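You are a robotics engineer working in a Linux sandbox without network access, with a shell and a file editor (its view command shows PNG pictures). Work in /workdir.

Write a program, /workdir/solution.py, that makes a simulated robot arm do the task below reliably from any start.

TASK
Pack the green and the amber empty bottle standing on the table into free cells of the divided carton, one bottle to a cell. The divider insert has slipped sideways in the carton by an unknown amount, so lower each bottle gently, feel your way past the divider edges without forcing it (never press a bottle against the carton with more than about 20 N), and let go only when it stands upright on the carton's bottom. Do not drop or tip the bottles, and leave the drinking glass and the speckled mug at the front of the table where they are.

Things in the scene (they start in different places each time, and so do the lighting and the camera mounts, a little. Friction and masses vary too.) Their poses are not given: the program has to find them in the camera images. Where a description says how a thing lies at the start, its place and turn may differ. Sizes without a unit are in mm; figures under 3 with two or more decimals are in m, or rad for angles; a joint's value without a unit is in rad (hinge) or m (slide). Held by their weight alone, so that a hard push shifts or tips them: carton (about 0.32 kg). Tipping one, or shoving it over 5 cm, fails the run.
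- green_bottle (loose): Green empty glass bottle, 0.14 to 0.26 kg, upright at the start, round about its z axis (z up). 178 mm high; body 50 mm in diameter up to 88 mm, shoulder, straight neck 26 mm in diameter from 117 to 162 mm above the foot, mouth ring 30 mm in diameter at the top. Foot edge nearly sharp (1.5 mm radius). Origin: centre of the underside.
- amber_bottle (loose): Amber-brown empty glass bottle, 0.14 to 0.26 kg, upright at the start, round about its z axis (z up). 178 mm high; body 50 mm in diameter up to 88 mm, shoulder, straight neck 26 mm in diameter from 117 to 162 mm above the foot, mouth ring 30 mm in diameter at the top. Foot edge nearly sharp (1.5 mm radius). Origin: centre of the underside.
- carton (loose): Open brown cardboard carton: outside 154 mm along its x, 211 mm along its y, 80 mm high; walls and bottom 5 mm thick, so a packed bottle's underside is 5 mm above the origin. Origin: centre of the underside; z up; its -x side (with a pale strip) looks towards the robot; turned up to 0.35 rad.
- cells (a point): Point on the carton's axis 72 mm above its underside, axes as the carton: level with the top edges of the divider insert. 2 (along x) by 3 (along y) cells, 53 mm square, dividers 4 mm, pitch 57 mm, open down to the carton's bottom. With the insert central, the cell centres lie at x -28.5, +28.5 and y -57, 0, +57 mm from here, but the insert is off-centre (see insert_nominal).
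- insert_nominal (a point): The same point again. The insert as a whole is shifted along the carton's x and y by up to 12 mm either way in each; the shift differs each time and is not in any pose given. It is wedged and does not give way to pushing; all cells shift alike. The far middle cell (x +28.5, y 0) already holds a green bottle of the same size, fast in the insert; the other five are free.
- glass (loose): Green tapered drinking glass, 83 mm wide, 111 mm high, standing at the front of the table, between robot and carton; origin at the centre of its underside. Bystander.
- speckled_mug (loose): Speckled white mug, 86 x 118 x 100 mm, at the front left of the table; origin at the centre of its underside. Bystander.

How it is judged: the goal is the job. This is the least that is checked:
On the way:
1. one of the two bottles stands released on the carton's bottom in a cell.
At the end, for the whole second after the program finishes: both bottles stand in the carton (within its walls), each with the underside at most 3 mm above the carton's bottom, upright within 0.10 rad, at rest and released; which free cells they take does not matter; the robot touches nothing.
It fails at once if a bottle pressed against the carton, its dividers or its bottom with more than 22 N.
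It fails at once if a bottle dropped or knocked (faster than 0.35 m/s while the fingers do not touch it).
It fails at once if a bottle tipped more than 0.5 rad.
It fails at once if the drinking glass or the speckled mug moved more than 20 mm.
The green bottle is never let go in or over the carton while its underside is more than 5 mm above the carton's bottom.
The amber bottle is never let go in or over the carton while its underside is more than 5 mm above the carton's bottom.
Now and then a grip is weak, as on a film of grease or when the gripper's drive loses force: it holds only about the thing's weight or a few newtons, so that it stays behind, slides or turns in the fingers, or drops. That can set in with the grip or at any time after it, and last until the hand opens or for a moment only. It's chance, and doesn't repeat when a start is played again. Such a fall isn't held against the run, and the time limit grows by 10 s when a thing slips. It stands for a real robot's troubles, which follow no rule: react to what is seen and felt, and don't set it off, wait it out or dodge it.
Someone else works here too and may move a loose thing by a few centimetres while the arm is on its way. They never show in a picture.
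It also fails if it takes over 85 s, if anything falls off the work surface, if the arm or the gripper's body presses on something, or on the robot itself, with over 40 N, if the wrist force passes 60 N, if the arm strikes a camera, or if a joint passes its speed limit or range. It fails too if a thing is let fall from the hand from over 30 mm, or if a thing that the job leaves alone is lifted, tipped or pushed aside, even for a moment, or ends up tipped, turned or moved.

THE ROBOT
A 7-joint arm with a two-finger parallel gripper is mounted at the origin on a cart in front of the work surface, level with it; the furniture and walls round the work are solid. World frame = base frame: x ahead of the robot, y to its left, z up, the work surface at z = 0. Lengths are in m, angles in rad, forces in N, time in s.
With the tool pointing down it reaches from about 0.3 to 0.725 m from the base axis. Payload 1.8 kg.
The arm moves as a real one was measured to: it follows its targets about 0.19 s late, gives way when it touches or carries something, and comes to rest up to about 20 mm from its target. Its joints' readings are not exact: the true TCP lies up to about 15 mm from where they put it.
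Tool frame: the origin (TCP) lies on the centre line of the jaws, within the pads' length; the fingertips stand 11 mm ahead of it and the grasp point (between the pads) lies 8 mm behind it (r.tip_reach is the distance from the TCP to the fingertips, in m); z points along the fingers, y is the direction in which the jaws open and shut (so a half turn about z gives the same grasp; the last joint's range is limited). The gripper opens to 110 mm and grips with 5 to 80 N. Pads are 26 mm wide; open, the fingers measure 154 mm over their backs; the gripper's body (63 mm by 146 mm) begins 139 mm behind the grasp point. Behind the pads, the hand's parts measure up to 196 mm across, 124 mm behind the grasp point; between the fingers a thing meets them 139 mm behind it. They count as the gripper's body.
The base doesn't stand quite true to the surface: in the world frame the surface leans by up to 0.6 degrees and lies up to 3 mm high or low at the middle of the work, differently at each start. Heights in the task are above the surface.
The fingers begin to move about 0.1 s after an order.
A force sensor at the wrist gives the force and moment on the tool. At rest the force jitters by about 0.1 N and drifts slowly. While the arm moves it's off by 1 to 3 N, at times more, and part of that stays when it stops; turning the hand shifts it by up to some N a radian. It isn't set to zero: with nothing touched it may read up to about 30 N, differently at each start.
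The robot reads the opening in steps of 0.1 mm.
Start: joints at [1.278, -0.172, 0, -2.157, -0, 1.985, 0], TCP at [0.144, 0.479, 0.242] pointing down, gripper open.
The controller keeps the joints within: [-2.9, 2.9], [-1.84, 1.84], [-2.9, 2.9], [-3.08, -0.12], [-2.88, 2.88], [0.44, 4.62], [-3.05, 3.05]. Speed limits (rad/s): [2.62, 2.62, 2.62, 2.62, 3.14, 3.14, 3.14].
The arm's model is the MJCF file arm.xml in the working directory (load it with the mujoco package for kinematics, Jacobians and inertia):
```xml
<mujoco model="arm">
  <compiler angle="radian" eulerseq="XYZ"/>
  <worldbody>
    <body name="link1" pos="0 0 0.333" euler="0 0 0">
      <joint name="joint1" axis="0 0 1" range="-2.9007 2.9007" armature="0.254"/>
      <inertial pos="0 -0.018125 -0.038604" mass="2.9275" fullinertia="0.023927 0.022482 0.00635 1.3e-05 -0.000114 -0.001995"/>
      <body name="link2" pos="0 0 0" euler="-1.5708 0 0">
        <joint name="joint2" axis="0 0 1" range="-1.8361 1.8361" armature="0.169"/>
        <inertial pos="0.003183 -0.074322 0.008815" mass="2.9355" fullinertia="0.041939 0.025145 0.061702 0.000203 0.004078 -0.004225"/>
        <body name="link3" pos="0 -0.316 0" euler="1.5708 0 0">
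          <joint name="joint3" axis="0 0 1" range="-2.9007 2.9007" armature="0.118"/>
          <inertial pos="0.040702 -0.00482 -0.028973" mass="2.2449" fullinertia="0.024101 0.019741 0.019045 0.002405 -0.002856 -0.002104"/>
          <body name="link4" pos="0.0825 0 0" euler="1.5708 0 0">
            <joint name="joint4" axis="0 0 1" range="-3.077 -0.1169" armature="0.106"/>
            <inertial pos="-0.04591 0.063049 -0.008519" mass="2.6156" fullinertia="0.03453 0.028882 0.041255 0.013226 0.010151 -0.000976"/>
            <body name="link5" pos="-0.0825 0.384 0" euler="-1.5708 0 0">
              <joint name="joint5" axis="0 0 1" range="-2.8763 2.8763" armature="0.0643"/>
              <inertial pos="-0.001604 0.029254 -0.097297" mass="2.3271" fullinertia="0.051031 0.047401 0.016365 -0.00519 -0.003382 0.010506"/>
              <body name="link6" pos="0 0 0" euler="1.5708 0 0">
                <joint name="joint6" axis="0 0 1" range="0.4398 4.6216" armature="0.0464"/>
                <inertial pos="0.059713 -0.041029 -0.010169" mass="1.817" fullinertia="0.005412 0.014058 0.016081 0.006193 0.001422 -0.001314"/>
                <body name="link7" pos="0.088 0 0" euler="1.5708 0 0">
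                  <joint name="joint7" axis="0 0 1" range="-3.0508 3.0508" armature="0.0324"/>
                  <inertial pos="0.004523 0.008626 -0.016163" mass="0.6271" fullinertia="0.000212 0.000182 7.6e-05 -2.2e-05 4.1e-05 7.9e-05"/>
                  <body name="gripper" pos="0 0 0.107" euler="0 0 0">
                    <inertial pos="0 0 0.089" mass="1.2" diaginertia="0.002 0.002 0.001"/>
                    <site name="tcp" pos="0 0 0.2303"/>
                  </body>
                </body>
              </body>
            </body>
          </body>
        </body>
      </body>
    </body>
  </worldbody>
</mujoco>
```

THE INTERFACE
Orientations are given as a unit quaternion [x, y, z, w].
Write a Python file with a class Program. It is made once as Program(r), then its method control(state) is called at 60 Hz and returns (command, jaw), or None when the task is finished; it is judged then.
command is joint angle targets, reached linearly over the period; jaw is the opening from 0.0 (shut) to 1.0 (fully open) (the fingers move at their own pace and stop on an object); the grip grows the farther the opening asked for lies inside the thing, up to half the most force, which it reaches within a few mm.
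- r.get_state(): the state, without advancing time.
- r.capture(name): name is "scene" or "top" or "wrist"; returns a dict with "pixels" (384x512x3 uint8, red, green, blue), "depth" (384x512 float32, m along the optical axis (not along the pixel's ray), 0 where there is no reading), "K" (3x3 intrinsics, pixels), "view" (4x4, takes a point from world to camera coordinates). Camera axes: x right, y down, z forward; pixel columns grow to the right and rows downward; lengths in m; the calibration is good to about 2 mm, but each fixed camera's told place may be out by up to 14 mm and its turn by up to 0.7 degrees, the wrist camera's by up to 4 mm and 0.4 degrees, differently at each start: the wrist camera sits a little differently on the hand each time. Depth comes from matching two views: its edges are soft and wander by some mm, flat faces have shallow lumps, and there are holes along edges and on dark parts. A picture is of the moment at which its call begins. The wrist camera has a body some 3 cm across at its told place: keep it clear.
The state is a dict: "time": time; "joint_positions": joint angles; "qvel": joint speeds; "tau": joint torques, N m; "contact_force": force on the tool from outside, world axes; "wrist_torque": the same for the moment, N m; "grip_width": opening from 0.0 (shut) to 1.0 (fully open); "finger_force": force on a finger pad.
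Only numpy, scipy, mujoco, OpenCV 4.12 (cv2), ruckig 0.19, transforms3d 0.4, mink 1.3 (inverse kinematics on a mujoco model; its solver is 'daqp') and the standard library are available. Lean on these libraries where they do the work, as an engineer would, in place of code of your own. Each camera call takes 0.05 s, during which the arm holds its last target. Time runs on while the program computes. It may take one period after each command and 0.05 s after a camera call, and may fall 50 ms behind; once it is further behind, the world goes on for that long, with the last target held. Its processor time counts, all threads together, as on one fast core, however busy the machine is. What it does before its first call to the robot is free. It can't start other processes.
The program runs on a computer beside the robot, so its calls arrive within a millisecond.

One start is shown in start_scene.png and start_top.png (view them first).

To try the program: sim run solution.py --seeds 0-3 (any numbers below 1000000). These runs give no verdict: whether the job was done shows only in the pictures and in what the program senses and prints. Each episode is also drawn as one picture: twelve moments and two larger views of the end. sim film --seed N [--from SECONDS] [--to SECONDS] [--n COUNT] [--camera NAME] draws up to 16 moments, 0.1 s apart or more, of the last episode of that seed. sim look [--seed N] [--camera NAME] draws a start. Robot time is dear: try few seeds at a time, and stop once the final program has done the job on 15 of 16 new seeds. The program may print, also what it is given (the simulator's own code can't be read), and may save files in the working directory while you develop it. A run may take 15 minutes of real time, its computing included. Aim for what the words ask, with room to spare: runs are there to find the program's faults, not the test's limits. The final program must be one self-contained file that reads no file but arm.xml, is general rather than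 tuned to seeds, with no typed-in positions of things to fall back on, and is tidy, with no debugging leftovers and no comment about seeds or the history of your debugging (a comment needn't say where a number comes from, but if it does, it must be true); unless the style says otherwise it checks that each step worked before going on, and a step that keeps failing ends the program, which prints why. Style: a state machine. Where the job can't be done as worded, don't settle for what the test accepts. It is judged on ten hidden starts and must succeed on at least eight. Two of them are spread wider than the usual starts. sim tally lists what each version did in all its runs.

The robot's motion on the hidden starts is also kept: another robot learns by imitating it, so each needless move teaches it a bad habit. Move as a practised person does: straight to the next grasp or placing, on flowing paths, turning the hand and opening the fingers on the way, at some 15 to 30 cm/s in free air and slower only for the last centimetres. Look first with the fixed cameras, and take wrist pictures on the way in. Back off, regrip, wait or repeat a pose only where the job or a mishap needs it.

View /workdir/start_scene.png

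View /workdir/start_top.png

```bash
cd /workdir; ls -la; sim --help; nproc; python3 -V
```

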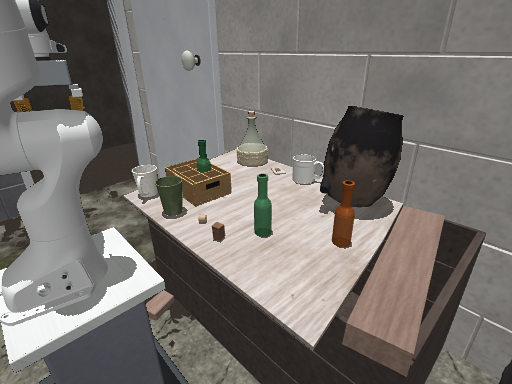

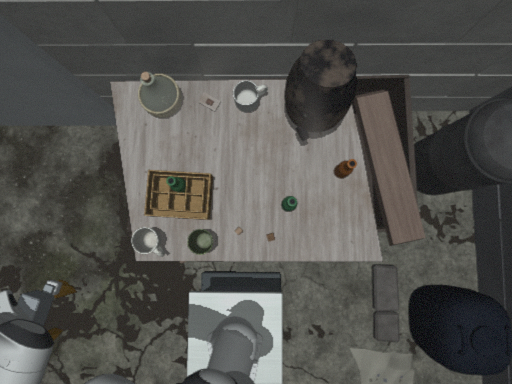

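```text
total 612
drwxr-xr-x  3 agent agent   4096 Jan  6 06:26 .
drwxr-xr-x 23 root  root    4096 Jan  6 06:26 ..
-rw-r--r--  1 agent agent   2519 Jan  1  1970 arm.xml
drwxr-xr-x  2 agent agent   4096 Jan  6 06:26 pics
-rw-r--r--  1 agent agent 283704 Jan  1  1970 start_scene.png
-rw-r--r--  1 agent agent 321009 Jan  1  1970 start_top.png
usage: sim [-h] {run,look,film,tally} ...

positional arguments:
  {run,look,film,tally}

options:
  -h, --help            show this help message and exit
4
Python 3.13.15
```

```bash
cd /workdir; sim run --help; sim look --help; sim film --help; sim tally; ls pics; for s in 1 2 3; do sim look --seed $s; done; ls pics
```

```text
usage: sim run [-h] [--seeds SEEDS] [--film] program

positional arguments:
  program

options:
  -h, --help     show this help message and exit
  --seeds SEEDS
  --film
usage: sim look [-h] [--seed SEED] [--camera CAMERA]

options:
  -h, --help       show this help message and exit
  --seed SEED
  --camera CAMERA
usage: sim film [-h] [--seed SEED] [--from START] [--to STOP] [--n N]
                [--camera CAMERA]

options:
  -h, --help       show this help message and exit
  --seed SEED
  --from START
  --to STOP
  --n N
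  --camera CAMERA
no runs yet
picture: /workdir/pics/look_1.png
picture: /workdir/pics/look_2.png
picture: /workdir/pics/look_3.png
look_1.png
look_2.png
look_3.png
```

View /workdir/pics/look_1.png

View /workdir/pics/look_2.png

View /workdir/pics/look_3.png

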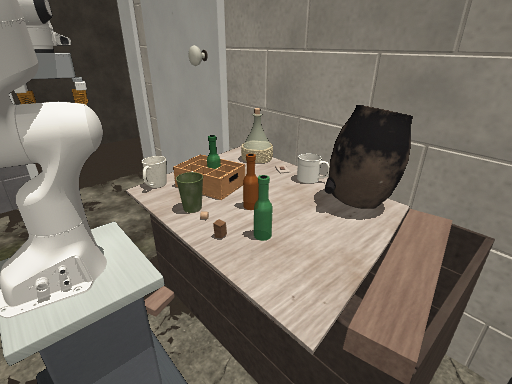

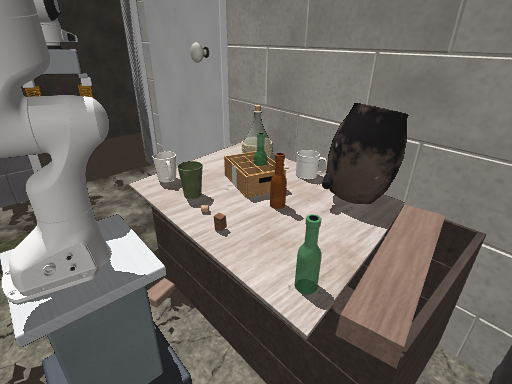

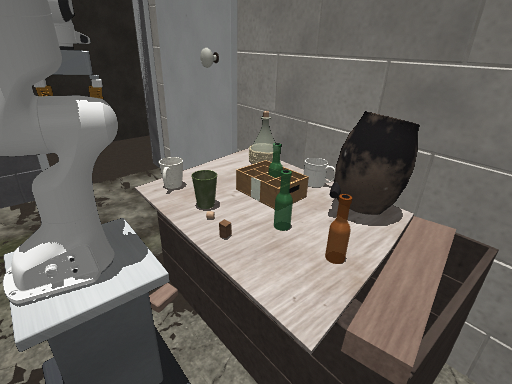

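```bash
cd /workdir; mkdir -p dev data; cat > dev/probe0.py <<'E'
import numpy as np, pickle, time, os
class Program:
    def __init__(s,r):
        s.r=r
        print([a for a in dir(r) if not a.startswith('_')], r.tip_reach)
    def control(s,st):
        d={n:s.r.capture(n) for n in ('scene','top','wrist')}
        d['state']=st
        print(st)
        pickle.dump(d,open('/workdir/data/start_%d.pkl'%(time.time()*1000),'wb'))
        return None
E
for s in 0 1 2 3 4 5 6 7; do sim run dev/probe0.py --seeds $s | head -30; mv data/start_*.pkl data/s$s.pkl; done; ls data pics
```

```text
seed 0: ran (1.45 s)
  peaks (forces smoothed over 0.04 s; joint_speed as a share of its limit): {'wrist_N': 0.05, 'joint_speed': 0.0}
  printed:
    ['PlanningError', 'capture', 'get_state', 'tip_reach'] 0.011
    {'time': 0.0, 'joint_positions': array([ 1.27797308e+00, -1.72982703e-01,  5.16569600e-05, -2.16190937e+00,
           -1.33870814e-07,  1.98546158e+00,  5.09901714e-05]), 'qvel': array([-1.43579261e-03, -6.31314286e-04, -1.25750876e-03, -2.34536782e-05,
            8.84782752e-04,  2.02793338e-03, -3.20206670e-05]), 'tau': array([ -0.11439322, -27.26385847,  -0.24203746,  25.65698999,
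             0.7459101 ,   2.77001661,   0.11440102]), 'contact_force': array([  7.77981916,  15.26463988, -25.58816266]), 'wrist_torque': array([ 0.387512  , -0.49228873, -0.17841013]), 'finger_force': 0.0, 'grip_width': 1.000045248868778}
1 run
seed 1: ran (1.45 s)
  peaks (forces smoothed over 0.04 s; joint_speed as a share of its limit): {'wrist_N': 0.03, 'joint_speed': 0.0}
  printed:
    ['PlanningError', 'capture', 'get_state', 'tip_reach'] 0.011
    {'time': 0.0, 'joint_positions': array([ 1.27800578e+00, -1.72944165e-01,  5.99453162e-06, -2.16193813e+00,
            9.17124438e-06,  1.98555968e+00, -1.36557892e-05]), 'qvel': array([-1.19682386e-03,  3.46832064e-05,  1.69628576e-03,  1.20954758e-03,
            7.78745932e-04,  1.24427749e-03,  6.05907055e-04]), 'tau': array([ -0.27352775, -26.95368713,  -0.40682034,  25.79249365,
             0.80043074,   2.82188875,   0.11303821]), 'contact_force': array([  2.35930776, -14.32989793,  -6.59225513]), 'wrist_torque': array([-0.16427104,  0.03681682, -0.16049094]), 'finger_force': 0.0, 'grip_width': 1.000045248868778}
1 run
seed 2: ran (1.45 s)
  peaks (forces smoothed over 0.04 s; joint_speed as a share of its limit): {'wrist_N': 0.04, 'joint_speed': 0.0}
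  printed:
    ['PlanningError', 'capture', 'get_state', 'tip_reach'] 0.011
    {'time': 0.0, 'joint_positions': array([ 1.27804988e+00, -1.72953559e-01,  2.71853113e-05, -2.16191325e+00,
           -2.64310254e-05,  1.98557121e+00,  8.16969805e-06]), 'qvel': array([ 0.00095715,  0.00031351,  0.0005128 , -0.00115588,  0.00052633,
            0.00021789,  0.00030254]), 'tau': array([ -0.074848  , -27.31283473,  -0.26456032,  25.64386622,
             0.76680149,   2.7689729 ,   0.03921622]), 'contact_force': array([ -0.57888912,  -5.64337672, -21.89990196]), 'wrist_torque': array([ 0.17387995,  0.31470148, -0.08741583]), 'finger_force': 0.0, 'grip_width': 1.000045248868778}
1 run
seed 3: ran (1.45 s)
  peaks (forces smoothed over 0.04 s; joint_speed as a share of its limit): {'wrist_N': 0.06, 'joint_speed': 0.0}
  printed:
    ['PlanningError', 'capture', 'get_state', 'tip_reach'] 0.011
    {'time': 0.0, 'joint_positions': array([ 1.27801808e+00, -1.72959104e-01, -3.36281935e-05, -2.16191706e+00,
            5.30238383e-05,  1.98553062e+00,  1.84547627e-05]), 'qvel': array([ 6.12766435e-06,  1.17412943e-03, -4.69434721e-04, -6.97515046e-04,
           -1.98960009e-04, -7.42693075e-04, -7.60191087e-05]), 'tau': array([  0.23880423, -27.23758967,   0.0576021 ,  25.59044442,
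             0.78080025,   2.81339857,   0.12714413]), 'contact_force': array([ 7.13740038, -0.16150241,  0.40714809]), 'wrist_torque': array([-0.0022884 , -0.09804678, -0.0579724 ]), 'finger_force': 0.0, 'grip_width': 1.000045248868778}
1 run
seed 4: ran (1.45 s)
  peaks (forces smoothed over 0.04 s; joint_speed as a share of its limit): {'wrist_N': 0.04, 'joint_speed': 0.0}
  printed:
    ['PlanningError', 'capture', 'get_state', 'tip_reach'] 0.011
    {'time': 0.0, 'joint_positions': array([ 1.27801361e+00, -1.72942561e-01,  1.79287728e-05, -2.16188617e+00,
            1.58430867e-05,  1.98554115e+00, -5.23134036e-05]), 'qvel': array([-5.41936245e-04, -4.66190612e-04, -4.96834196e-04,  5.85829213e-04,
            6.80095263e-04, -4.70980648e-04, -2.54168651e-05]), 'tau': array([-1.88305159e-01, -2.70606225e+01, -4.16856098e-01,  2.57254187e+01,
            7.28722518e-01,  2.89280585e+00,  2.19334017e-02]), 'contact_force': array([-17.61277252,  -1.35228739,  -5.39704138]), 'wrist_torque': array([ 0.03138104,  0.54334886, -0.1876872 ]), 'finger_force': 0.0, 'grip_width': 1.000045248868778}
1 run
seed 5: ran (1.45 s)
  peaks (forces smoothed over 0.04 s; joint_speed as a share of its limit): {'wrist_N': 0.03, 'joint_speed': 0.0}
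  printed:
    ['PlanningError', 'capture', 'get_state', 'tip_reach'] 0.011
    {'time': 0.0, 'joint_positions': array([ 1.27802069e+00, -1.72988854e-01,  9.37272598e-06, -2.16196714e+00,
            2.22602417e-05,  1.98548263e+00, -6.22981070e-05]), 'qvel': array([-7.50339041e-04, -1.04275211e-03,  3.89737995e-04,  4.93548247e-05,
            6.05877161e-04, -1.72422491e-03, -9.80143510e-04]), 'tau': array([ -0.08265123, -27.4157076 ,  -0.26224689,  25.54108998,
             0.71649965,   2.74868965,   0.14296473]), 'contact_force': array([  3.6227647 , -18.00146582,  -3.47293462]), 'wrist_torque': array([-1.04426798, -0.35517879,  0.77155983]), 'finger_force': 0.0, 'grip_width': 1.000045248868778}
1 run
seed 6: ran (1.45 s)
  peaks (forces smoothed over 0.04 s; joint_speed as a share of its limit): {'wrist_N': 0.03, 'joint_speed': 0.0}
  printed:
    ['PlanningError', 'capture', 'get_state', 'tip_reach'] 0.011
    {'time': 0.0, 'joint_positions': array([ 1.27797035e+00, -1.72985462e-01,  8.34275177e-06, -2.16192766e+00,
           -3.74221876e-05,  1.98557697e+00, -5.85179997e-06]), 'qvel': array([ 4.20155853e-05, -5.12183911e-04, -3.62671600e-04,  6.12212647e-04,
            2.87009453e-04, -5.17715846e-04,  5.80066812e-06]), 'tau': array([ -0.18573351, -27.03146932,  -0.42013812,  25.70584178,
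             0.68070868,   2.82787464,   0.06459996]), 'contact_force': array([-8.09687461, 20.21445529,  2.27601659]), 'wrist_torque': array([0.53845012, 0.19759176, 0.16135604]), 'finger_force': 0.0, 'grip_width': 1.000045248868778}
1 run
seed 7: ran (1.45 s)
  peaks (forces smoothed over 0.04 s; joint_speed as a share of its limit): {'wrist_N': 0.04, 'joint_speed': 0.0}
  printed:
    ['PlanningError', 'capture', 'get_state', 'tip_reach'] 0.011
    {'time': 0.0, 'joint_positions': array([ 1.27798190e+00, -1.72954602e-01, -3.18186753e-06, -2.16198028e+00,
            1.61843038e-05,  1.98549196e+00, -7.49561071e-06]), 'qvel': array([ 5.39811395e-06,  3.38799694e-04,  1.11510364e-03, -7.78559255e-04,
            5.36704503e-04,  1.52552245e-04, -6.35364558e-04]), 'tau': array([  0.13736862, -27.41825421,  -0.22645674,  25.70834159,
             0.73173756,   2.68331713,   0.11954104]), 'contact_force': array([  4.22884635, -14.21546434,   1.61118934]), 'wrist_torque': array([-0.31315987, -0.08319381,  0.04377958]), 'finger_force': 0.0, 'grip_width': 1.000045248868778}
1 run
data:
s0.pkl
s1.pkl
s2.pkl
s3.pkl
s4.pkl
s5.pkl
s6.pkl
s7.pkl

pics:
look_1.png
look_2.png
look_3.png
```

```bash
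cd /workdir; cat > dev/util.py <<'E'
import numpy as np, pickle, cv2, mujoco
np.set_printoptions(precision=4,suppress=True,linewidth=160)
m=mujoco.MjModel.from_xml_path('/workdir/arm.xml'); dd=mujoco.MjData(m)
def fk(q):
    dd.qpos[:]=q; mujoco.mj_kinematics(m,dd); T=np.eye(4); T[:3,:3]=dd.site_xmat[0].reshape(3,3); T[:3,3]=dd.site_xpos[0]; return T
def cloud(c):
    K=c['K'];z=c['depth'];v,u=np.mgrid[:384,:512]
    P=np.stack([(u-K[0,2])/K[0,0]*z,(v-K[1,2])/K[1,1]*z,z],-1)
    T=np.linalg.inv(c['view']); return P@T[:3,:3].T+T[:3,3]
def hmap(c,lo=-.02,hi=.2):
    P=cloud(c); h=np.clip((P[...,2]-lo)/(hi-lo),0,1); im=cv2.applyColorMap((h*255).astype(np.uint8),cv2.COLORMAP_TURBO); im[c['depth']==0]=0; return im
E
cat > dev/v0.py <<'E'
from util import *
for s in range(8):
    d=pickle.load(open(f'/workdir/data/s{s}.pkl','rb'))
    if s<2:
      for n in('scene','top','wrist'): print(n,d[n]['K'],np.linalg.inv(d[n]['view']),sep='\n')
    print(np.linalg.inv(fk(d['state']['joint_positions']))@np.linalg.inv(d['wrist']['view']))
d=pickle.load(open(f'/workdir/data/s0.pkl','rb'))
print(fk(d['state']['joint_positions']))
cv2.imwrite('/workdir/pics/a.png',np.vstack([np.hstack([d[n]['pixels'][...,::-1] for n in('scene','top','wrist')]),np.hstack([hmap(d[n]) for n in('scene','top','wrist')])]))
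ims=[]
for s in range(8):
    d=pickle.load(open(f'/workdir/data/s{s}.pkl','rb'))
    ims.append(np.vstack([cv2.resize(x[30:290,100:400],None,fx=1.5,fy=1.5) for x in (d['top']['pixels'][...,::-1],hmap(d['top']))]))
cv2.imwrite('/workdir/pics/b.png',np.vstack([np.hstack(ims[:4]),np.hstack(ims[4:])]))
E
cd dev; python3 v0.py
```

View /workdir/pics/a.png

View /workdir/pics/b.png

```text
scene
[[301.2179   0.     250.4129]
 [  0.     301.2179 188.4671]
 [  0.       0.       1.    ]]
[[ 0.75   -0.3135  0.5824 -0.0648]
 [-0.6602 -0.3026  0.6874 -0.7232]
 [-0.0393 -0.9001 -0.434   0.4844]
 [ 0.      0.      0.      1.    ]]
top
[[404.1697   0.     249.7824]
 [  0.     404.1697 184.3327]
 [  0.       0.       1.    ]]
[[-0.003  -0.9975  0.0708  0.4132]
 [-1.      0.0033  0.0044 -0.0532]
 [-0.0046 -0.0708 -0.9975  1.3896]
 [ 0.      0.      0.      1.    ]]
wrist
[[358.2583   0.     255.7724]
 [  0.     358.2583 192.972 ]
 [  0.       0.       1.    ]]
[[ 0.9575 -0.2804 -0.0682  0.1596]
 [-0.2886 -0.9306 -0.2251  0.5526]
 [-0.0004  0.2352 -0.9719  0.4498]
 [ 0.      0.      0.      1.    ]]
[[ 0.0001 -0.9728 -0.2318  0.0763]
 [ 1.      0.0002 -0.0003 -0.0067]
 [ 0.0004 -0.2318  0.9728 -0.2097]
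 [ 0.      0.      0.      1.    ]]
scene
[[301.2179   0.     250.4129]
 [  0.     301.2179 188.4671]
 [  0.       0.       1.    ]]
[[ 0.754  -0.2967  0.5861 -0.0413]
 [-0.6568 -0.3264  0.6797 -0.6995]
 [-0.0104 -0.8975 -0.441   0.485 ]
 [ 0.      0.      0.      1.    ]]
top
[[404.1697   0.     249.7824]
 [  0.     404.1697 184.3327]
 [  0.       0.       1.    ]]
[[-0.019  -0.9991  0.0388  0.4142]
 [-0.9998  0.0189 -0.0018 -0.0524]
 [ 0.0011 -0.0388 -0.9992  1.3766]
 [ 0.      0.      0.      1.    ]]
wrist
[[358.2583   0.     255.7724]
 [  0.     358.2583 192.972 ]
 [  0.       0.       1.    ]]
[[ 0.9575 -0.2804 -0.0682  0.1596]
 [-0.2886 -0.9306 -0.2251  0.5526]
 [-0.0004  0.2352 -0.9719  0.4498]
 [ 0.      0.      0.      1.    ]]
[[ 0.     -0.9727 -0.2319  0.0763]
 [ 1.      0.0001 -0.0003 -0.0067]
 [ 0.0003 -0.2319  0.9727 -0.2097]
 [ 0.      0.      0.      1.    ]]
[[-0.     -0.9727 -0.2319  0.0763]
 [ 1.      0.0001 -0.0004 -0.0066]
 [ 0.0004 -0.2319  0.9727 -0.2097]
 [ 0.      0.      0.      1.    ]]
[[ 0.0001 -0.9727 -0.2319  0.0763]
 [ 1.      0.0001 -0.0003 -0.0067]
 [ 0.0003 -0.2319  0.9727 -0.2097]
 [ 0.      0.      0.      1.    ]]
[[-0.     -0.9727 -0.2319  0.0763]
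 [ 1.      0.     -0.0003 -0.0067]
 [ 0.0003 -0.2319  0.9727 -0.2097]
 [ 0.      0.      0.      1.    ]]
[[-0.     -0.9728 -0.2318  0.0763]
 [ 1.      0.     -0.0003 -0.0067]
 [ 0.0003 -0.2318  0.9728 -0.2097]
 [ 0.      0.      0.      1.    ]]
[[ 0.     -0.9727 -0.2319  0.0763]
 [ 1.      0.0001 -0.0004 -0.0067]
 [ 0.0004 -0.2319  0.9727 -0.2097]
 [ 0.      0.      0.      1.    ]]
[[ 0.0001 -0.9728 -0.2318  0.0763]
 [ 1.      0.0001 -0.0003 -0.0067]
 [ 0.0003 -0.2318  0.9728 -0.2097]
 [ 0.      0.      0.      1.    ]]
[[ 0.2887  0.9574 -0.001   0.1438]
 [ 0.9574 -0.2887 -0.0033  0.4769]
 [-0.0035  0.     -1.      0.2403]
 [ 0.      0.      0.      1.    ]]
```

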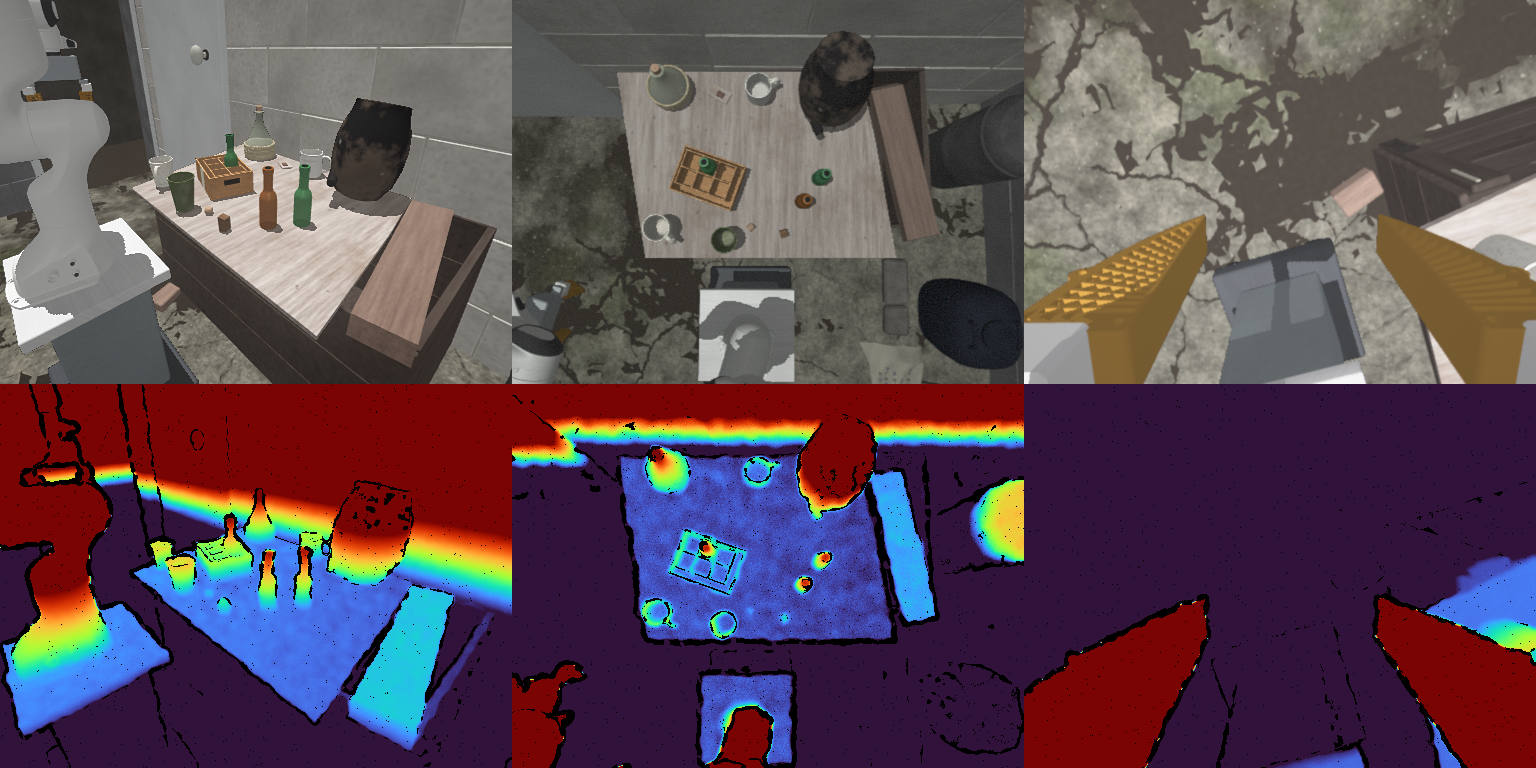

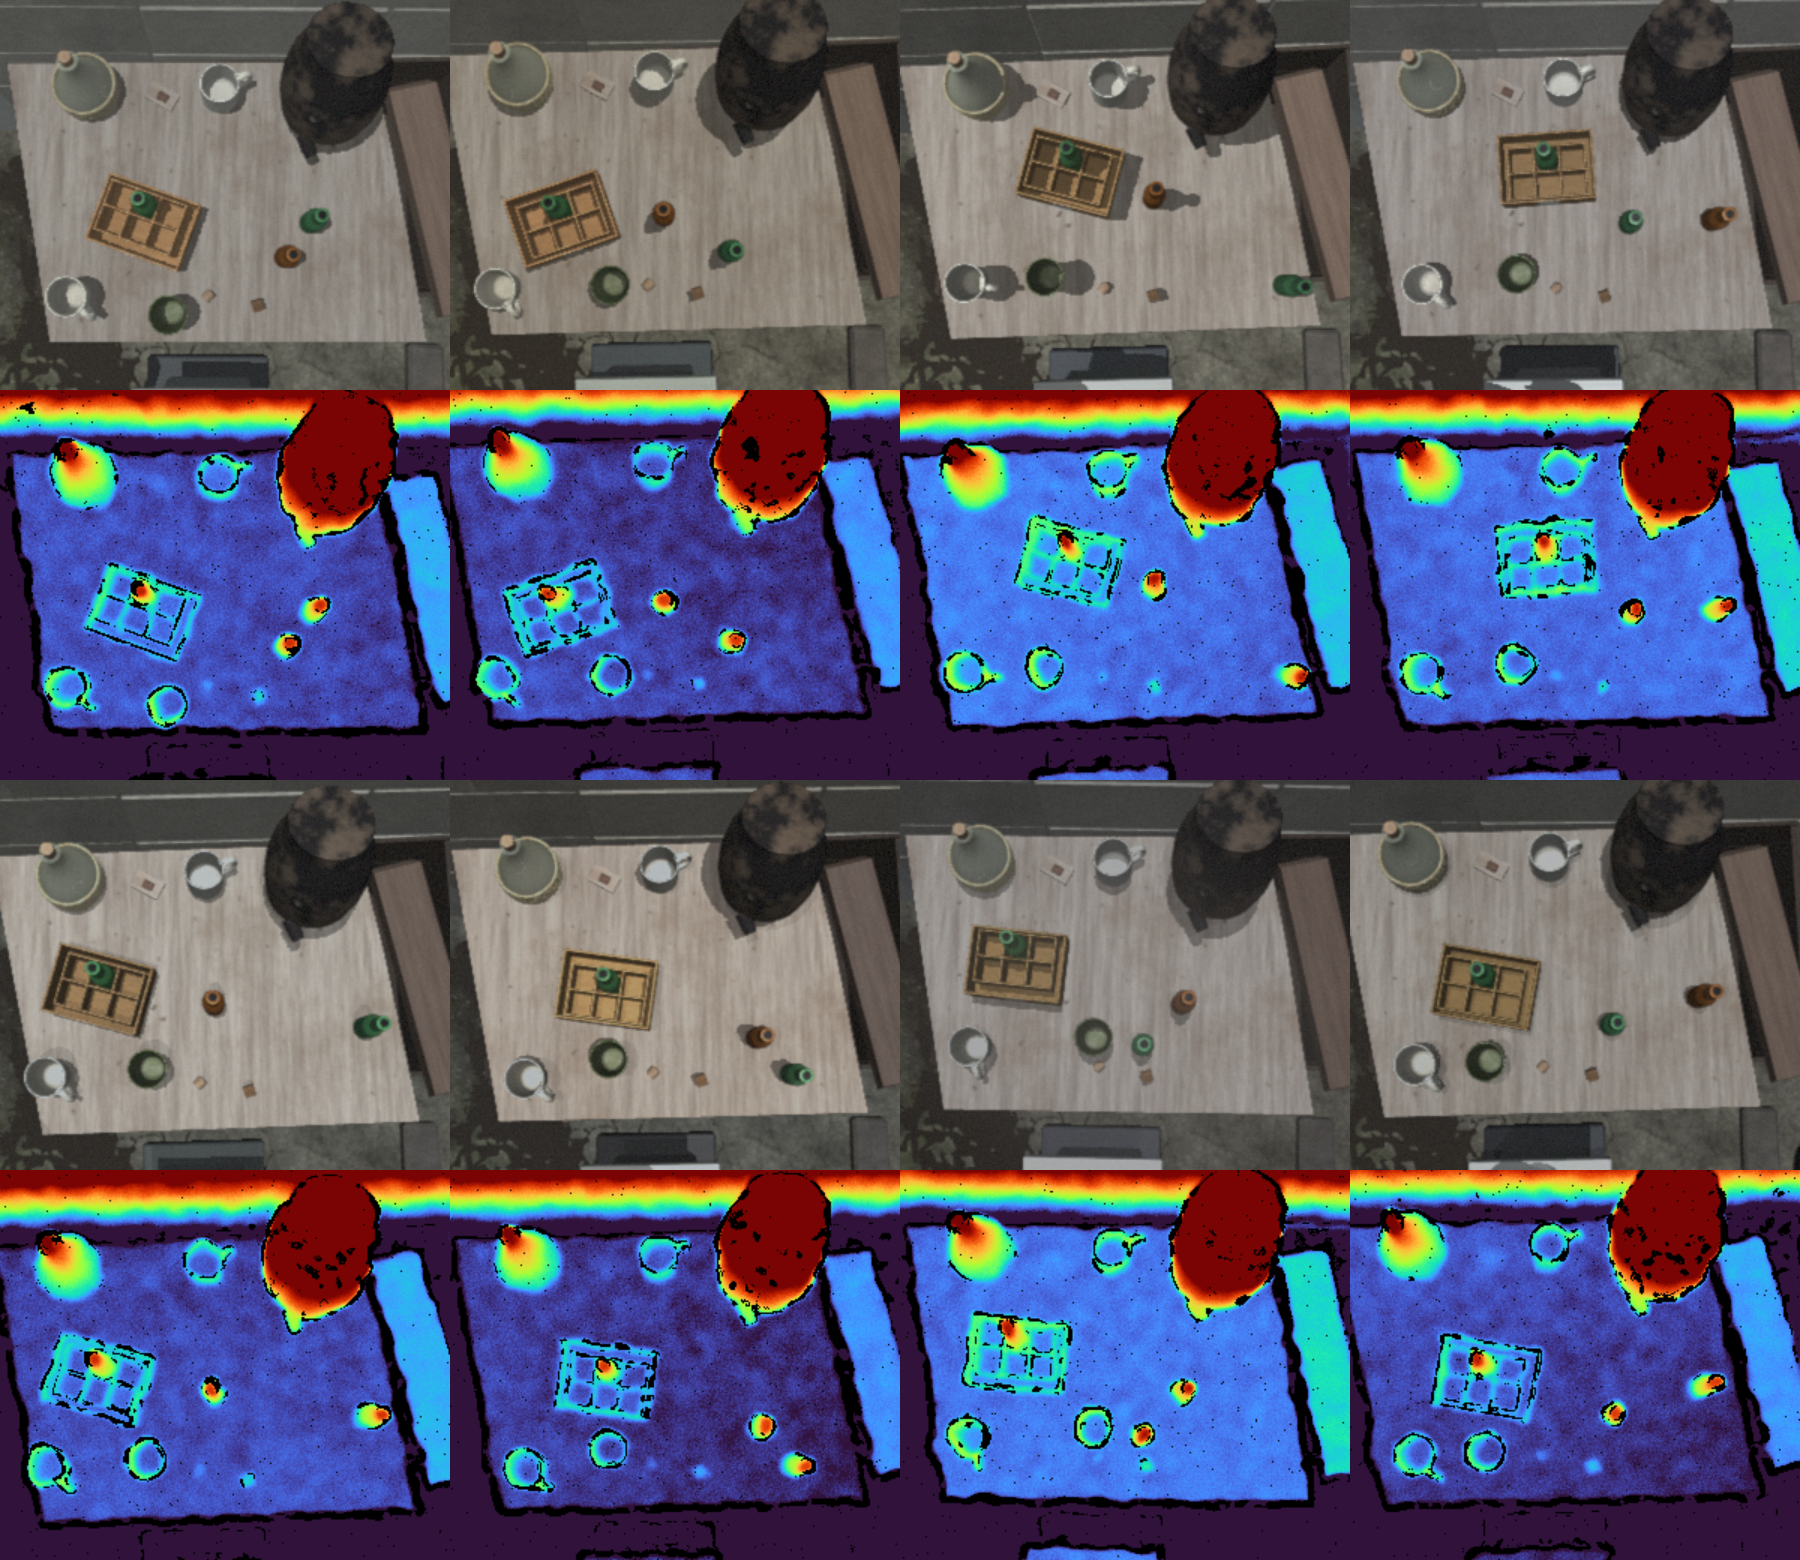

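```bash
cd /workdir/dev; cat > v1.py <<'E'
from util import *
for s in range(8):
    d=pickle.load(open(f'/workdir/data/s{s}.pkl','rb'))
    print('seed',s)
    for cam in('top','scene'):
        c=d[cam];P=cloud(c);ok=c['depth']>0
        w=ok&(P[...,0]>.25)&(P[...,0]<.95)&(abs(P[...,1])<.5)
        z0=np.median(P[w&(abs(P[...,2])<.03)][:,2])
        n,l,st,_=cv2.connectedComponentsWithStats((w&(P[...,2]>z0+.125)).astype(np.uint8))
        for i in range(1,n):
            if st[i,4]>8:
                p=P[l==i];hsv=cv2.cvtColor(c['pixels'],cv2.COLOR_RGB2HSV)[l==i]
                print(' ',cam,round(z0,4),st[i,4],np.median(p,0),p.min(0),p.max(0),np.median(hsv,0))
E
python3 v1.py
```

```text
seed 0
  top -0.0016 6526 [ 0.8229 -0.274   0.2805] [ 0.6964 -0.4998  0.124 ] [ 0.95   -0.1652  0.4028] [23. 26. 52.]
  top -0.0016 324 [ 0.9485 -0.4748  0.365 ] [ 0.9447 -0.4999  0.2184] [ 0.95   -0.428   0.4012] [30.  12.5 81. ]
  top -0.0016 27 [ 0.9493 -0.2013  0.3804] [ 0.9477 -0.209   0.3644] [ 0.95   -0.1891  0.3934] [30. 17. 80.]
  top -0.0016 53 [ 0.949  -0.0937  0.3506] [ 0.9464 -0.11    0.3152] [ 0.95   -0.0769  0.3702] [30. 13. 83.]
  top -0.0016 11 [0.9496 0.2034 0.3518] [0.9488 0.194  0.3457] [0.95   0.2123 0.3619] [42. 13. 78.]
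  top -0.0016 191 [ 0.9489 -0.1526  0.257 ] [ 0.9448 -0.1756  0.1671] [ 0.95   -0.1291  0.3424] [30. 12. 86.]
  top -0.0016 132 [0.9483 0.1214 0.2018] [0.9447 0.1057 0.1246] [0.95   0.1418 0.2581] [30. 13. 81.]
  top -0.0016 21 [ 0.9495 -0.1944  0.2287] [ 0.9489 -0.2085  0.2081] [ 0.9499 -0.1861  0.2555] [30. 13. 81.]
  top -0.0016 14 [ 0.9493 -0.4712  0.2292] [ 0.9481 -0.4813  0.2118] [ 0.95   -0.4607  0.2481] [30.  13.  78.5]
  top -0.0016 138 [ 0.9478 -0.0622  0.1714] [ 0.9423 -0.0907  0.1236] [ 0.9499 -0.0313  0.2038] [30. 12. 84.]
  top -0.0016 12 [ 0.9494 -0.2004  0.1805] [ 0.9478 -0.2067  0.1667] [ 0.9499 -0.1945  0.1991] [30. 12. 81.]
  top -0.0016 85 [0.9479 0.0539 0.143 ] [0.9441 0.0233 0.1237] [0.9499 0.0789 0.1733] [30. 12. 81.]
  top -0.0016 322 [0.8334 0.2612 0.1537] [0.8122 0.238  0.1235] [0.8806 0.2989 0.2271] [38. 24. 96.]
  top -0.0016 63 [0.5609 0.1198 0.1675] [0.5535 0.1123 0.1234] [0.5834 0.139  0.1847] [65. 87. 68.]
  top -0.0016 78 [ 0.5328 -0.2383  0.1594] [ 0.5191 -0.2575  0.1234] [ 0.5498 -0.2277  0.1805] [67.  93.  73.5]
  top -0.0016 56 [ 0.4559 -0.1748  0.1661] [ 0.4439 -0.1935  0.1244] [ 0.4689 -0.1659  0.1782] [ 14.  133.   82.5]
  scene 0.0104 19 [0.9472 0.4849 0.6521] [0.9398 0.4732 0.6407] [0.9498 0.4956 0.6607] [ 21.  15. 121.]
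  scene 0.0104 34742 [ 0.9417 -0.2483  0.385 ] [ 0.6822 -0.5     0.1354] [0.95   0.4999 0.6485] [ 20.  15. 121.]
  scene 0.0104 102 [0.5559 0.1105 0.1742] [0.5445 0.1003 0.1366] [0.5928 0.1542 0.1957] [64. 92. 74.]
  scene 0.0104 133 [ 0.5177 -0.2576  0.1636] [ 0.5094 -0.2637  0.1356] [ 0.6226 -0.16    0.1878] [63. 84. 91.]
  scene 0.0104 148 [ 0.4403 -0.1983  0.1603] [ 0.4322 -0.2074  0.1363] [ 0.5315 -0.1023  0.187 ] [ 12. 134. 104.]
seed 1
  top -0.0057 17021 [ 0.9334 -0.1482  0.2627] [ 0.6791 -0.4999  0.1193] [0.9444 0.4997 0.3592] [24. 25. 69.]
  top -0.0057 347 [0.8102 0.2786 0.1568] [0.7879 0.2549 0.1194] [0.853  0.3154 0.2221] [30. 33. 95.]
  top -0.0057 68 [0.5233 0.1963 0.1607] [0.5096 0.1852 0.1194] [0.537  0.2215 0.1804] [64. 88. 57.]
  top -0.0057 83 [ 0.5046 -0.0319  0.1565] [ 0.4925 -0.0441  0.1196] [ 0.5233 -0.0158  0.1712] [ 14. 154.  98.]
  top -0.0057 71 [ 0.4217 -0.173   0.1561] [ 0.412  -0.194   0.1198] [ 0.4338 -0.1601  0.1776] [65. 88. 80.]
  scene -0.0003 33909 [ 0.9454 -0.2278  0.3698] [ 0.6921 -0.5     0.1247] [0.95   0.4999 0.6422] [ 19.  33. 120.]
  scene -0.0003 30 [ 0.7914 -0.339   0.2971] [ 0.7835 -0.3436  0.289 ] [ 0.8064 -0.3318  0.3034] [ 8.5 20.  27. ]
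  scene -0.0003 58 [0.534  0.1723 0.1609] [0.5259 0.1621 0.1251] [0.5598 0.2022 0.1843] [ 66.  136.5  71. ]
  scene -0.0003 87 [ 0.5167 -0.0585  0.1456] [ 0.5087 -0.0654  0.1248] [ 0.5655 -0.02    0.1706] [ 12. 193.  99.]
  scene -0.0003 160 [ 0.4306 -0.2015  0.1511] [ 0.4222 -0.2082  0.1248] [ 0.5134 -0.1003  0.1765] [ 65. 114.  85.]
seed 2
  top 0.0107 120 [0.9488 0.4698 0.4114] [0.9448 0.4454 0.3902] [0.95   0.4983 0.4347] [30. 16. 64.]
  top 0.0107 291 [0.9484 0.4028 0.3904] [0.9437 0.3807 0.3035] [0.95   0.4405 0.4335] [30. 15. 65.]
  top 0.0107 1303 [0.9481 0.2632 0.3377] [0.9415 0.1401 0.1366] [0.95   0.4322 0.4187] [30. 16. 63.]
  top 0.0107 2045 [0.9483 0.0011 0.2657] [ 0.9411 -0.1803  0.1359] [0.95   0.1708 0.4057] [30. 16. 67.]
  top 0.0107 12 [ 0.9492 -0.1091  0.3885] [ 0.9486 -0.1143  0.3815] [ 0.95   -0.1011  0.3948] [32. 15. 66.]
  top 0.0107 32 [ 0.9491 -0.1421  0.3878] [ 0.9467 -0.1543  0.3743] [ 0.95   -0.1275  0.3955] [30. 18. 68.]
  top 0.0107 58 [ 0.9483 -0.2931  0.3745] [ 0.9454 -0.3126  0.3581] [ 0.9499 -0.2701  0.3861] [30.  14.5 60.5]
  top 0.0107 337 [ 0.9476 -0.4666  0.3391] [ 0.9427 -0.5     0.2816] [ 0.95   -0.4044  0.3756] [30. 16. 64.]
  top 0.0107 6254 [ 0.8228 -0.2621  0.2891] [ 0.6999 -0.4996  0.1357] [ 0.95   -0.1579  0.3842] [20. 29. 54.]
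  top 0.0107 18 [0.9494 0.132  0.3683] [0.9473 0.1198 0.353 ] [0.95   0.1398 0.3805] [30.  16.5 64. ]
  top 0.0107 33 [0.9495 0.3432 0.3538] [0.9482 0.3155 0.3193] [0.9499 0.3584 0.3818] [30. 16. 66.]
  top 0.0107 37 [ 0.9493 -0.1327  0.3121] [ 0.9478 -0.1466  0.2862] [ 0.95   -0.1191  0.34  ] [30. 15. 67.]
  top 0.0107 35 [0.9484 0.4901 0.2762] [0.9458 0.4727 0.2476] [0.9499 0.5    0.2912] [30. 16. 66.]
  top 0.0107 56 [0.9481 0.2174 0.1597] [0.9441 0.2043 0.1395] [0.95   0.2383 0.1954] [27. 14. 61.]
  top 0.0107 371 [0.8309 0.2639 0.1696] [0.806  0.2338 0.1359] [0.8671 0.3054 0.2434] [35. 26. 86.]
  top 0.0107 58 [0.6516 0.0568 0.1745] [0.6439 0.049  0.136 ] [0.6694 0.0714 0.1957] [63.  86.  66.5]
  top 0.0107 77 [ 0.5695 -0.1242  0.1679] [ 0.5575 -0.1362  0.1363] [ 0.5899 -0.11    0.1918] [ 14. 152.  79.]
  top 0.0107 59 [ 0.3654 -0.4122  0.1674] [ 0.3495 -0.4349  0.1361] [ 0.3773 -0.4057  0.1882] [67. 92. 72.]
  scene -0.0015 37343 [ 0.9315 -0.237   0.3898] [ 0.68   -0.5     0.1235] [0.9444 0.5    0.6478] [ 17.  20. 118.]
  scene -0.0015 186 [0.813  0.2635 0.1606] [0.7755 0.2172 0.1245] [0.8586 0.314  0.2289] [ 35.   27.  100.5]
  scene -0.0015 95 [0.6368 0.0566 0.1553] [0.628  0.0473 0.1238] [0.7229 0.1711 0.1814] [63. 77. 92.]
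  scene -0.0015 108 [ 0.5498 -0.1298  0.1495] [ 0.5422 -0.1367  0.1244] [ 0.6532 -0.0511  0.176 ] [ 12. 192.  84.]
  scene -0.0015 266 [ 0.3399 -0.4225  0.1538] [ 0.3331 -0.4304  0.1236] [ 0.3865 -0.3863  0.173 ] [65. 88. 92.]
seed 3
  top 0.0082 19043 [ 0.9367 -0.1273  0.2961] [ 0.688  -0.5     0.1333] [0.9497 0.4999 0.4111] [30. 10. 75.]
  top 0.0082 354 [0.818  0.2513 0.1638] [0.794  0.2258 0.1336] [0.8567 0.2915 0.2369] [39.5 21.  96.5]
  top 0.0082 69 [ 0.6409 -0.0057  0.1638] [ 0.63   -0.0164  0.134 ] [0.66   0.0091 0.1906] [68. 69. 69.]
  top 0.0082 56 [ 0.5057 -0.374   0.167 ] [ 0.4949 -0.3896  0.1338] [ 0.5191 -0.3673  0.192 ] [ 14.  117.5  69. ]
  top 0.0082 52 [ 0.5004 -0.1901  0.1677] [ 0.4871 -0.2025  0.1337] [ 0.5131 -0.1836  0.1876] [70.  54.  98.5]
  scene -0.0075 40450 [ 0.933  -0.2318  0.394 ] [ 0.6826 -0.5     0.1176] [0.9482 0.4999 0.6581] [ 20.  17. 103.]
  scene -0.0075 177 [0.8126 0.2653 0.1503] [0.7887 0.2439 0.1178] [0.8558 0.3163 0.2144] [ 39.  27. 103.]
  scene -0.0075 83 [0.6357 0.0087 0.1507] [ 0.6257 -0.0006  0.1183] [0.6774 0.0494 0.1711] [63. 99. 69.]
  scene -0.0075 139 [ 0.4939 -0.1803  0.1443] [ 0.4863 -0.1887  0.1178] [ 0.5736 -0.1233  0.1682] [ 61. 106.  58.]
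  scene -0.0075 225 [ 0.4978 -0.3693  0.1514] [ 0.4916 -0.3759  0.1178] [ 0.5453 -0.3387  0.1758] [ 13. 189.  70.]
seed 4
  top -0.0017 22322 [ 0.9319 -0.096   0.2909] [ 0.6734 -0.5     0.1233] [0.9463 0.5    0.4369] [30. 15. 65.]
  top -0.0017 309 [0.8109 0.2639 0.1543] [0.7919 0.2421 0.1234] [0.8558 0.3028 0.2209] [39. 24. 98.]
  top -0.0017 75 [0.5892 0.1901 0.1588] [0.5781 0.1834 0.124 ] [0.6081 0.207  0.179 ] [ 67. 101.  64.]
  top -0.0017 52 [ 0.5199 -0.0371  0.1582] [ 0.51   -0.0515  0.1245] [ 0.5362 -0.0275  0.1742] [ 14.  132.5  99.5]
  top -0.0017 69 [ 0.459  -0.3757  0.1499] [ 0.4475 -0.3988  0.1239] [ 0.4728 -0.3681  0.178 ] [67. 94. 77.]
  scene 0.0075 37963 [ 0.9375 -0.2368  0.3847] [ 0.6838 -0.5     0.1325] [0.9499 0.5    0.6133] [ 18.  25. 110.]
  scene 0.0075 59 [0.5856 0.1925 0.1585] [0.5773 0.1828 0.1341] [0.6078 0.2183 0.1821] [ 64. 110.  73.]
  scene 0.0075 74 [ 0.523  -0.0497  0.1625] [ 0.5159 -0.0577  0.1329] [ 0.5493 -0.021   0.1826] [ 12.  153.5  95. ]
  scene 0.0075 221 [ 0.4613 -0.3892  0.1634] [ 0.4546 -0.3957  0.1326] [ 0.5614 -0.3364  0.1871] [63. 92. 86.]
seed 5
  top -0.0084 19996 [ 0.941  -0.1229  0.283 ] [ 0.6843 -0.4998  0.1167] [0.95   0.5    0.4216] [23. 22. 59.]
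  top -0.0084 339 [0.8223 0.2587 0.1443] [0.7971 0.2328 0.1167] [0.8819 0.2998 0.2212] [30. 29. 97.]
  top -0.0084 60 [0.5597 0.08   0.1565] [0.5521 0.0694 0.1175] [0.5786 0.0955 0.1754] [62. 77. 67.]
  top -0.0084 87 [ 0.4315 -0.2472  0.1513] [ 0.4138 -0.2651  0.1175] [ 0.4491 -0.2392  0.1715] [ 14. 121. 100.]
  top -0.0084 62 [ 0.3471 -0.3242  0.1482] [ 0.3336 -0.3392  0.1176] [ 0.3585 -0.3151  0.1713] [65.  63.  98.5]
  scene -0.005 32752 [ 0.9453 -0.1861  0.376 ] [ 0.6898 -0.5     0.12  ] [0.95   0.4999 0.6817] [ 16.  28. 101.]
  scene -0.005 249 [ 0.948 -0.414  0.568] [ 0.9432 -0.4486  0.5427] [ 0.95   -0.3872  0.584 ] [ 16.  28. 103.]
  scene -0.005 14 [ 0.9494 -0.4581  0.5638] [ 0.948  -0.4673  0.5575] [ 0.95   -0.4507  0.5676] [ 15.  30. 101.]
  scene -0.005 59 [ 0.9481 -0.4862  0.5552] [ 0.9429 -0.4943  0.5453] [ 0.9499 -0.4778  0.5662] [ 16.  28. 100.]
  scene -0.005 9 [ 0.949  -0.4494  0.5572] [ 0.9485 -0.4537  0.5528] [ 0.9499 -0.4443  0.5618] [ 16.  30. 101.]
  scene -0.005 74 [ 0.9487 -0.4739  0.519 ] [ 0.9448 -0.4879  0.5059] [ 0.95   -0.4581  0.5318] [ 16.   28.  102.5]
  scene -0.005 12 [ 0.9488 -0.4518  0.5049] [ 0.9474 -0.4557  0.5004] [ 0.95   -0.4462  0.5136] [ 16.  30. 102.]
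  scene -0.005 15 [ 0.9492 -0.4894  0.4812] [ 0.9473 -0.4951  0.4744] [ 0.9499 -0.4863  0.4922] [ 16.  29. 103.]
  scene -0.005 64 [0.5619 0.0803 0.1539] [0.5555 0.0719 0.1207] [0.5998 0.1061 0.1754] [63.  97.5 93.5]
  scene -0.005 190 [ 0.4322 -0.2549  0.1521] [ 0.4158 -0.2711  0.1209] [ 0.5204 -0.1596  0.1736] [ 12. 166.  98.]
  scene -0.005 300 [ 0.3479 -0.3316  0.1529] [ 0.3398 -0.3422  0.1204] [ 0.4329 -0.2782  0.1734] [ 42. 123.  65.]
seed 6
  top 0.0125 18574 [ 0.9383 -0.1716  0.2947] [ 0.6903 -0.5     0.1376] [0.9497 0.5    0.4121] [30. 12. 60.]
  top 0.0125 324 [0.8169 0.2594 0.1711] [0.7931 0.234  0.1376] [0.8541 0.2951 0.2301] [37.5 20.  90. ]
  top 0.0125 86 [0.6181 0.1708 0.1698] [0.604  0.1619 0.1397] [0.6422 0.1935 0.1926] [62.  61.5 72. ]
  top 0.0125 45 [ 0.5058 -0.2017  0.1693] [ 0.4959 -0.2147  0.1445] [ 0.5186 -0.1936  0.1905] [13. 88. 97.]
  top 0.0125 63 [ 0.4092 -0.1123  0.1719] [ 0.3937 -0.1255  0.1378] [ 0.4224 -0.1012  0.1927] [ 67.  58. 107.]
  scene 0.0113 38502 [ 0.9435 -0.2222  0.3951] [ 0.6886 -0.5     0.1363] [0.95   0.5    0.6618] [ 13.  17. 122.]
  scene 0.0113 51 [0.6167 0.1801 0.1597] [0.6111 0.1715 0.1364] [0.6756 0.2727 0.1886] [ 65. 110.  75.]
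  scene 0.0113 163 [ 0.4071 -0.1083  0.1654] [ 0.3982 -0.1164  0.1364] [ 0.4709 -0.0542  0.191 ] [58. 93. 88.]
  scene 0.0113 112 [ 0.5009 -0.1961  0.1613] [ 0.4947 -0.2033  0.1366] [ 0.5655 -0.1228  0.189 ] [ 11. 150. 110.]
seed 7
  top -0.0049 16528 [ 0.9424 -0.1263  0.2731] [ 0.6966 -0.5     0.1202] [0.95   0.5    0.3668] [30. 15. 57.]
  top -0.0049 20 [ 0.9494 -0.4108  0.3361] [ 0.9478 -0.4177  0.3113] [ 0.95   -0.4026  0.3454] [30.  11.5 56. ]
  top -0.0049 379 [0.8178 0.2637 0.1476] [0.7944 0.2363 0.1201] [0.8676 0.3061 0.2293] [40. 23. 84.]
  top -0.0049 80 [0.5578 0.1093 0.1585] [0.5484 0.1006 0.1204] [0.5739 0.1265 0.1858] [68.  87.  70.5]
  top -0.0049 68 [ 0.5103 -0.3622  0.1529] [ 0.5001 -0.3889  0.1203] [ 0.5237 -0.3509  0.1705] [ 14.  125.   59.5]
  top -0.0049 54 [ 0.4505 -0.164   0.1583] [ 0.4368 -0.1766  0.1216] [ 0.4643 -0.1514  0.171 ] [70. 82. 69.]
  scene -0.0041 38196 [ 0.94   -0.2266  0.4007] [ 0.6847 -0.5     0.1209] [0.95   0.5    0.6998] [ 19.  22. 101.]
  scene -0.0041 80 [0.5568 0.1136 0.1483] [0.5441 0.1013 0.1209] [0.6367 0.1934 0.1809] [ 65.  106.5  64. ]
  scene -0.0041 130 [ 0.44   -0.1686  0.148 ] [ 0.4314 -0.1766  0.1214] [ 0.5324 -0.0661  0.1697] [61.5 80.5 90. ]
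  scene -0.0041 196 [ 0.4972 -0.368   0.1497] [ 0.4915 -0.3758  0.1214] [ 0.5426 -0.3365  0.1724] [ 11. 155.  76.]
```

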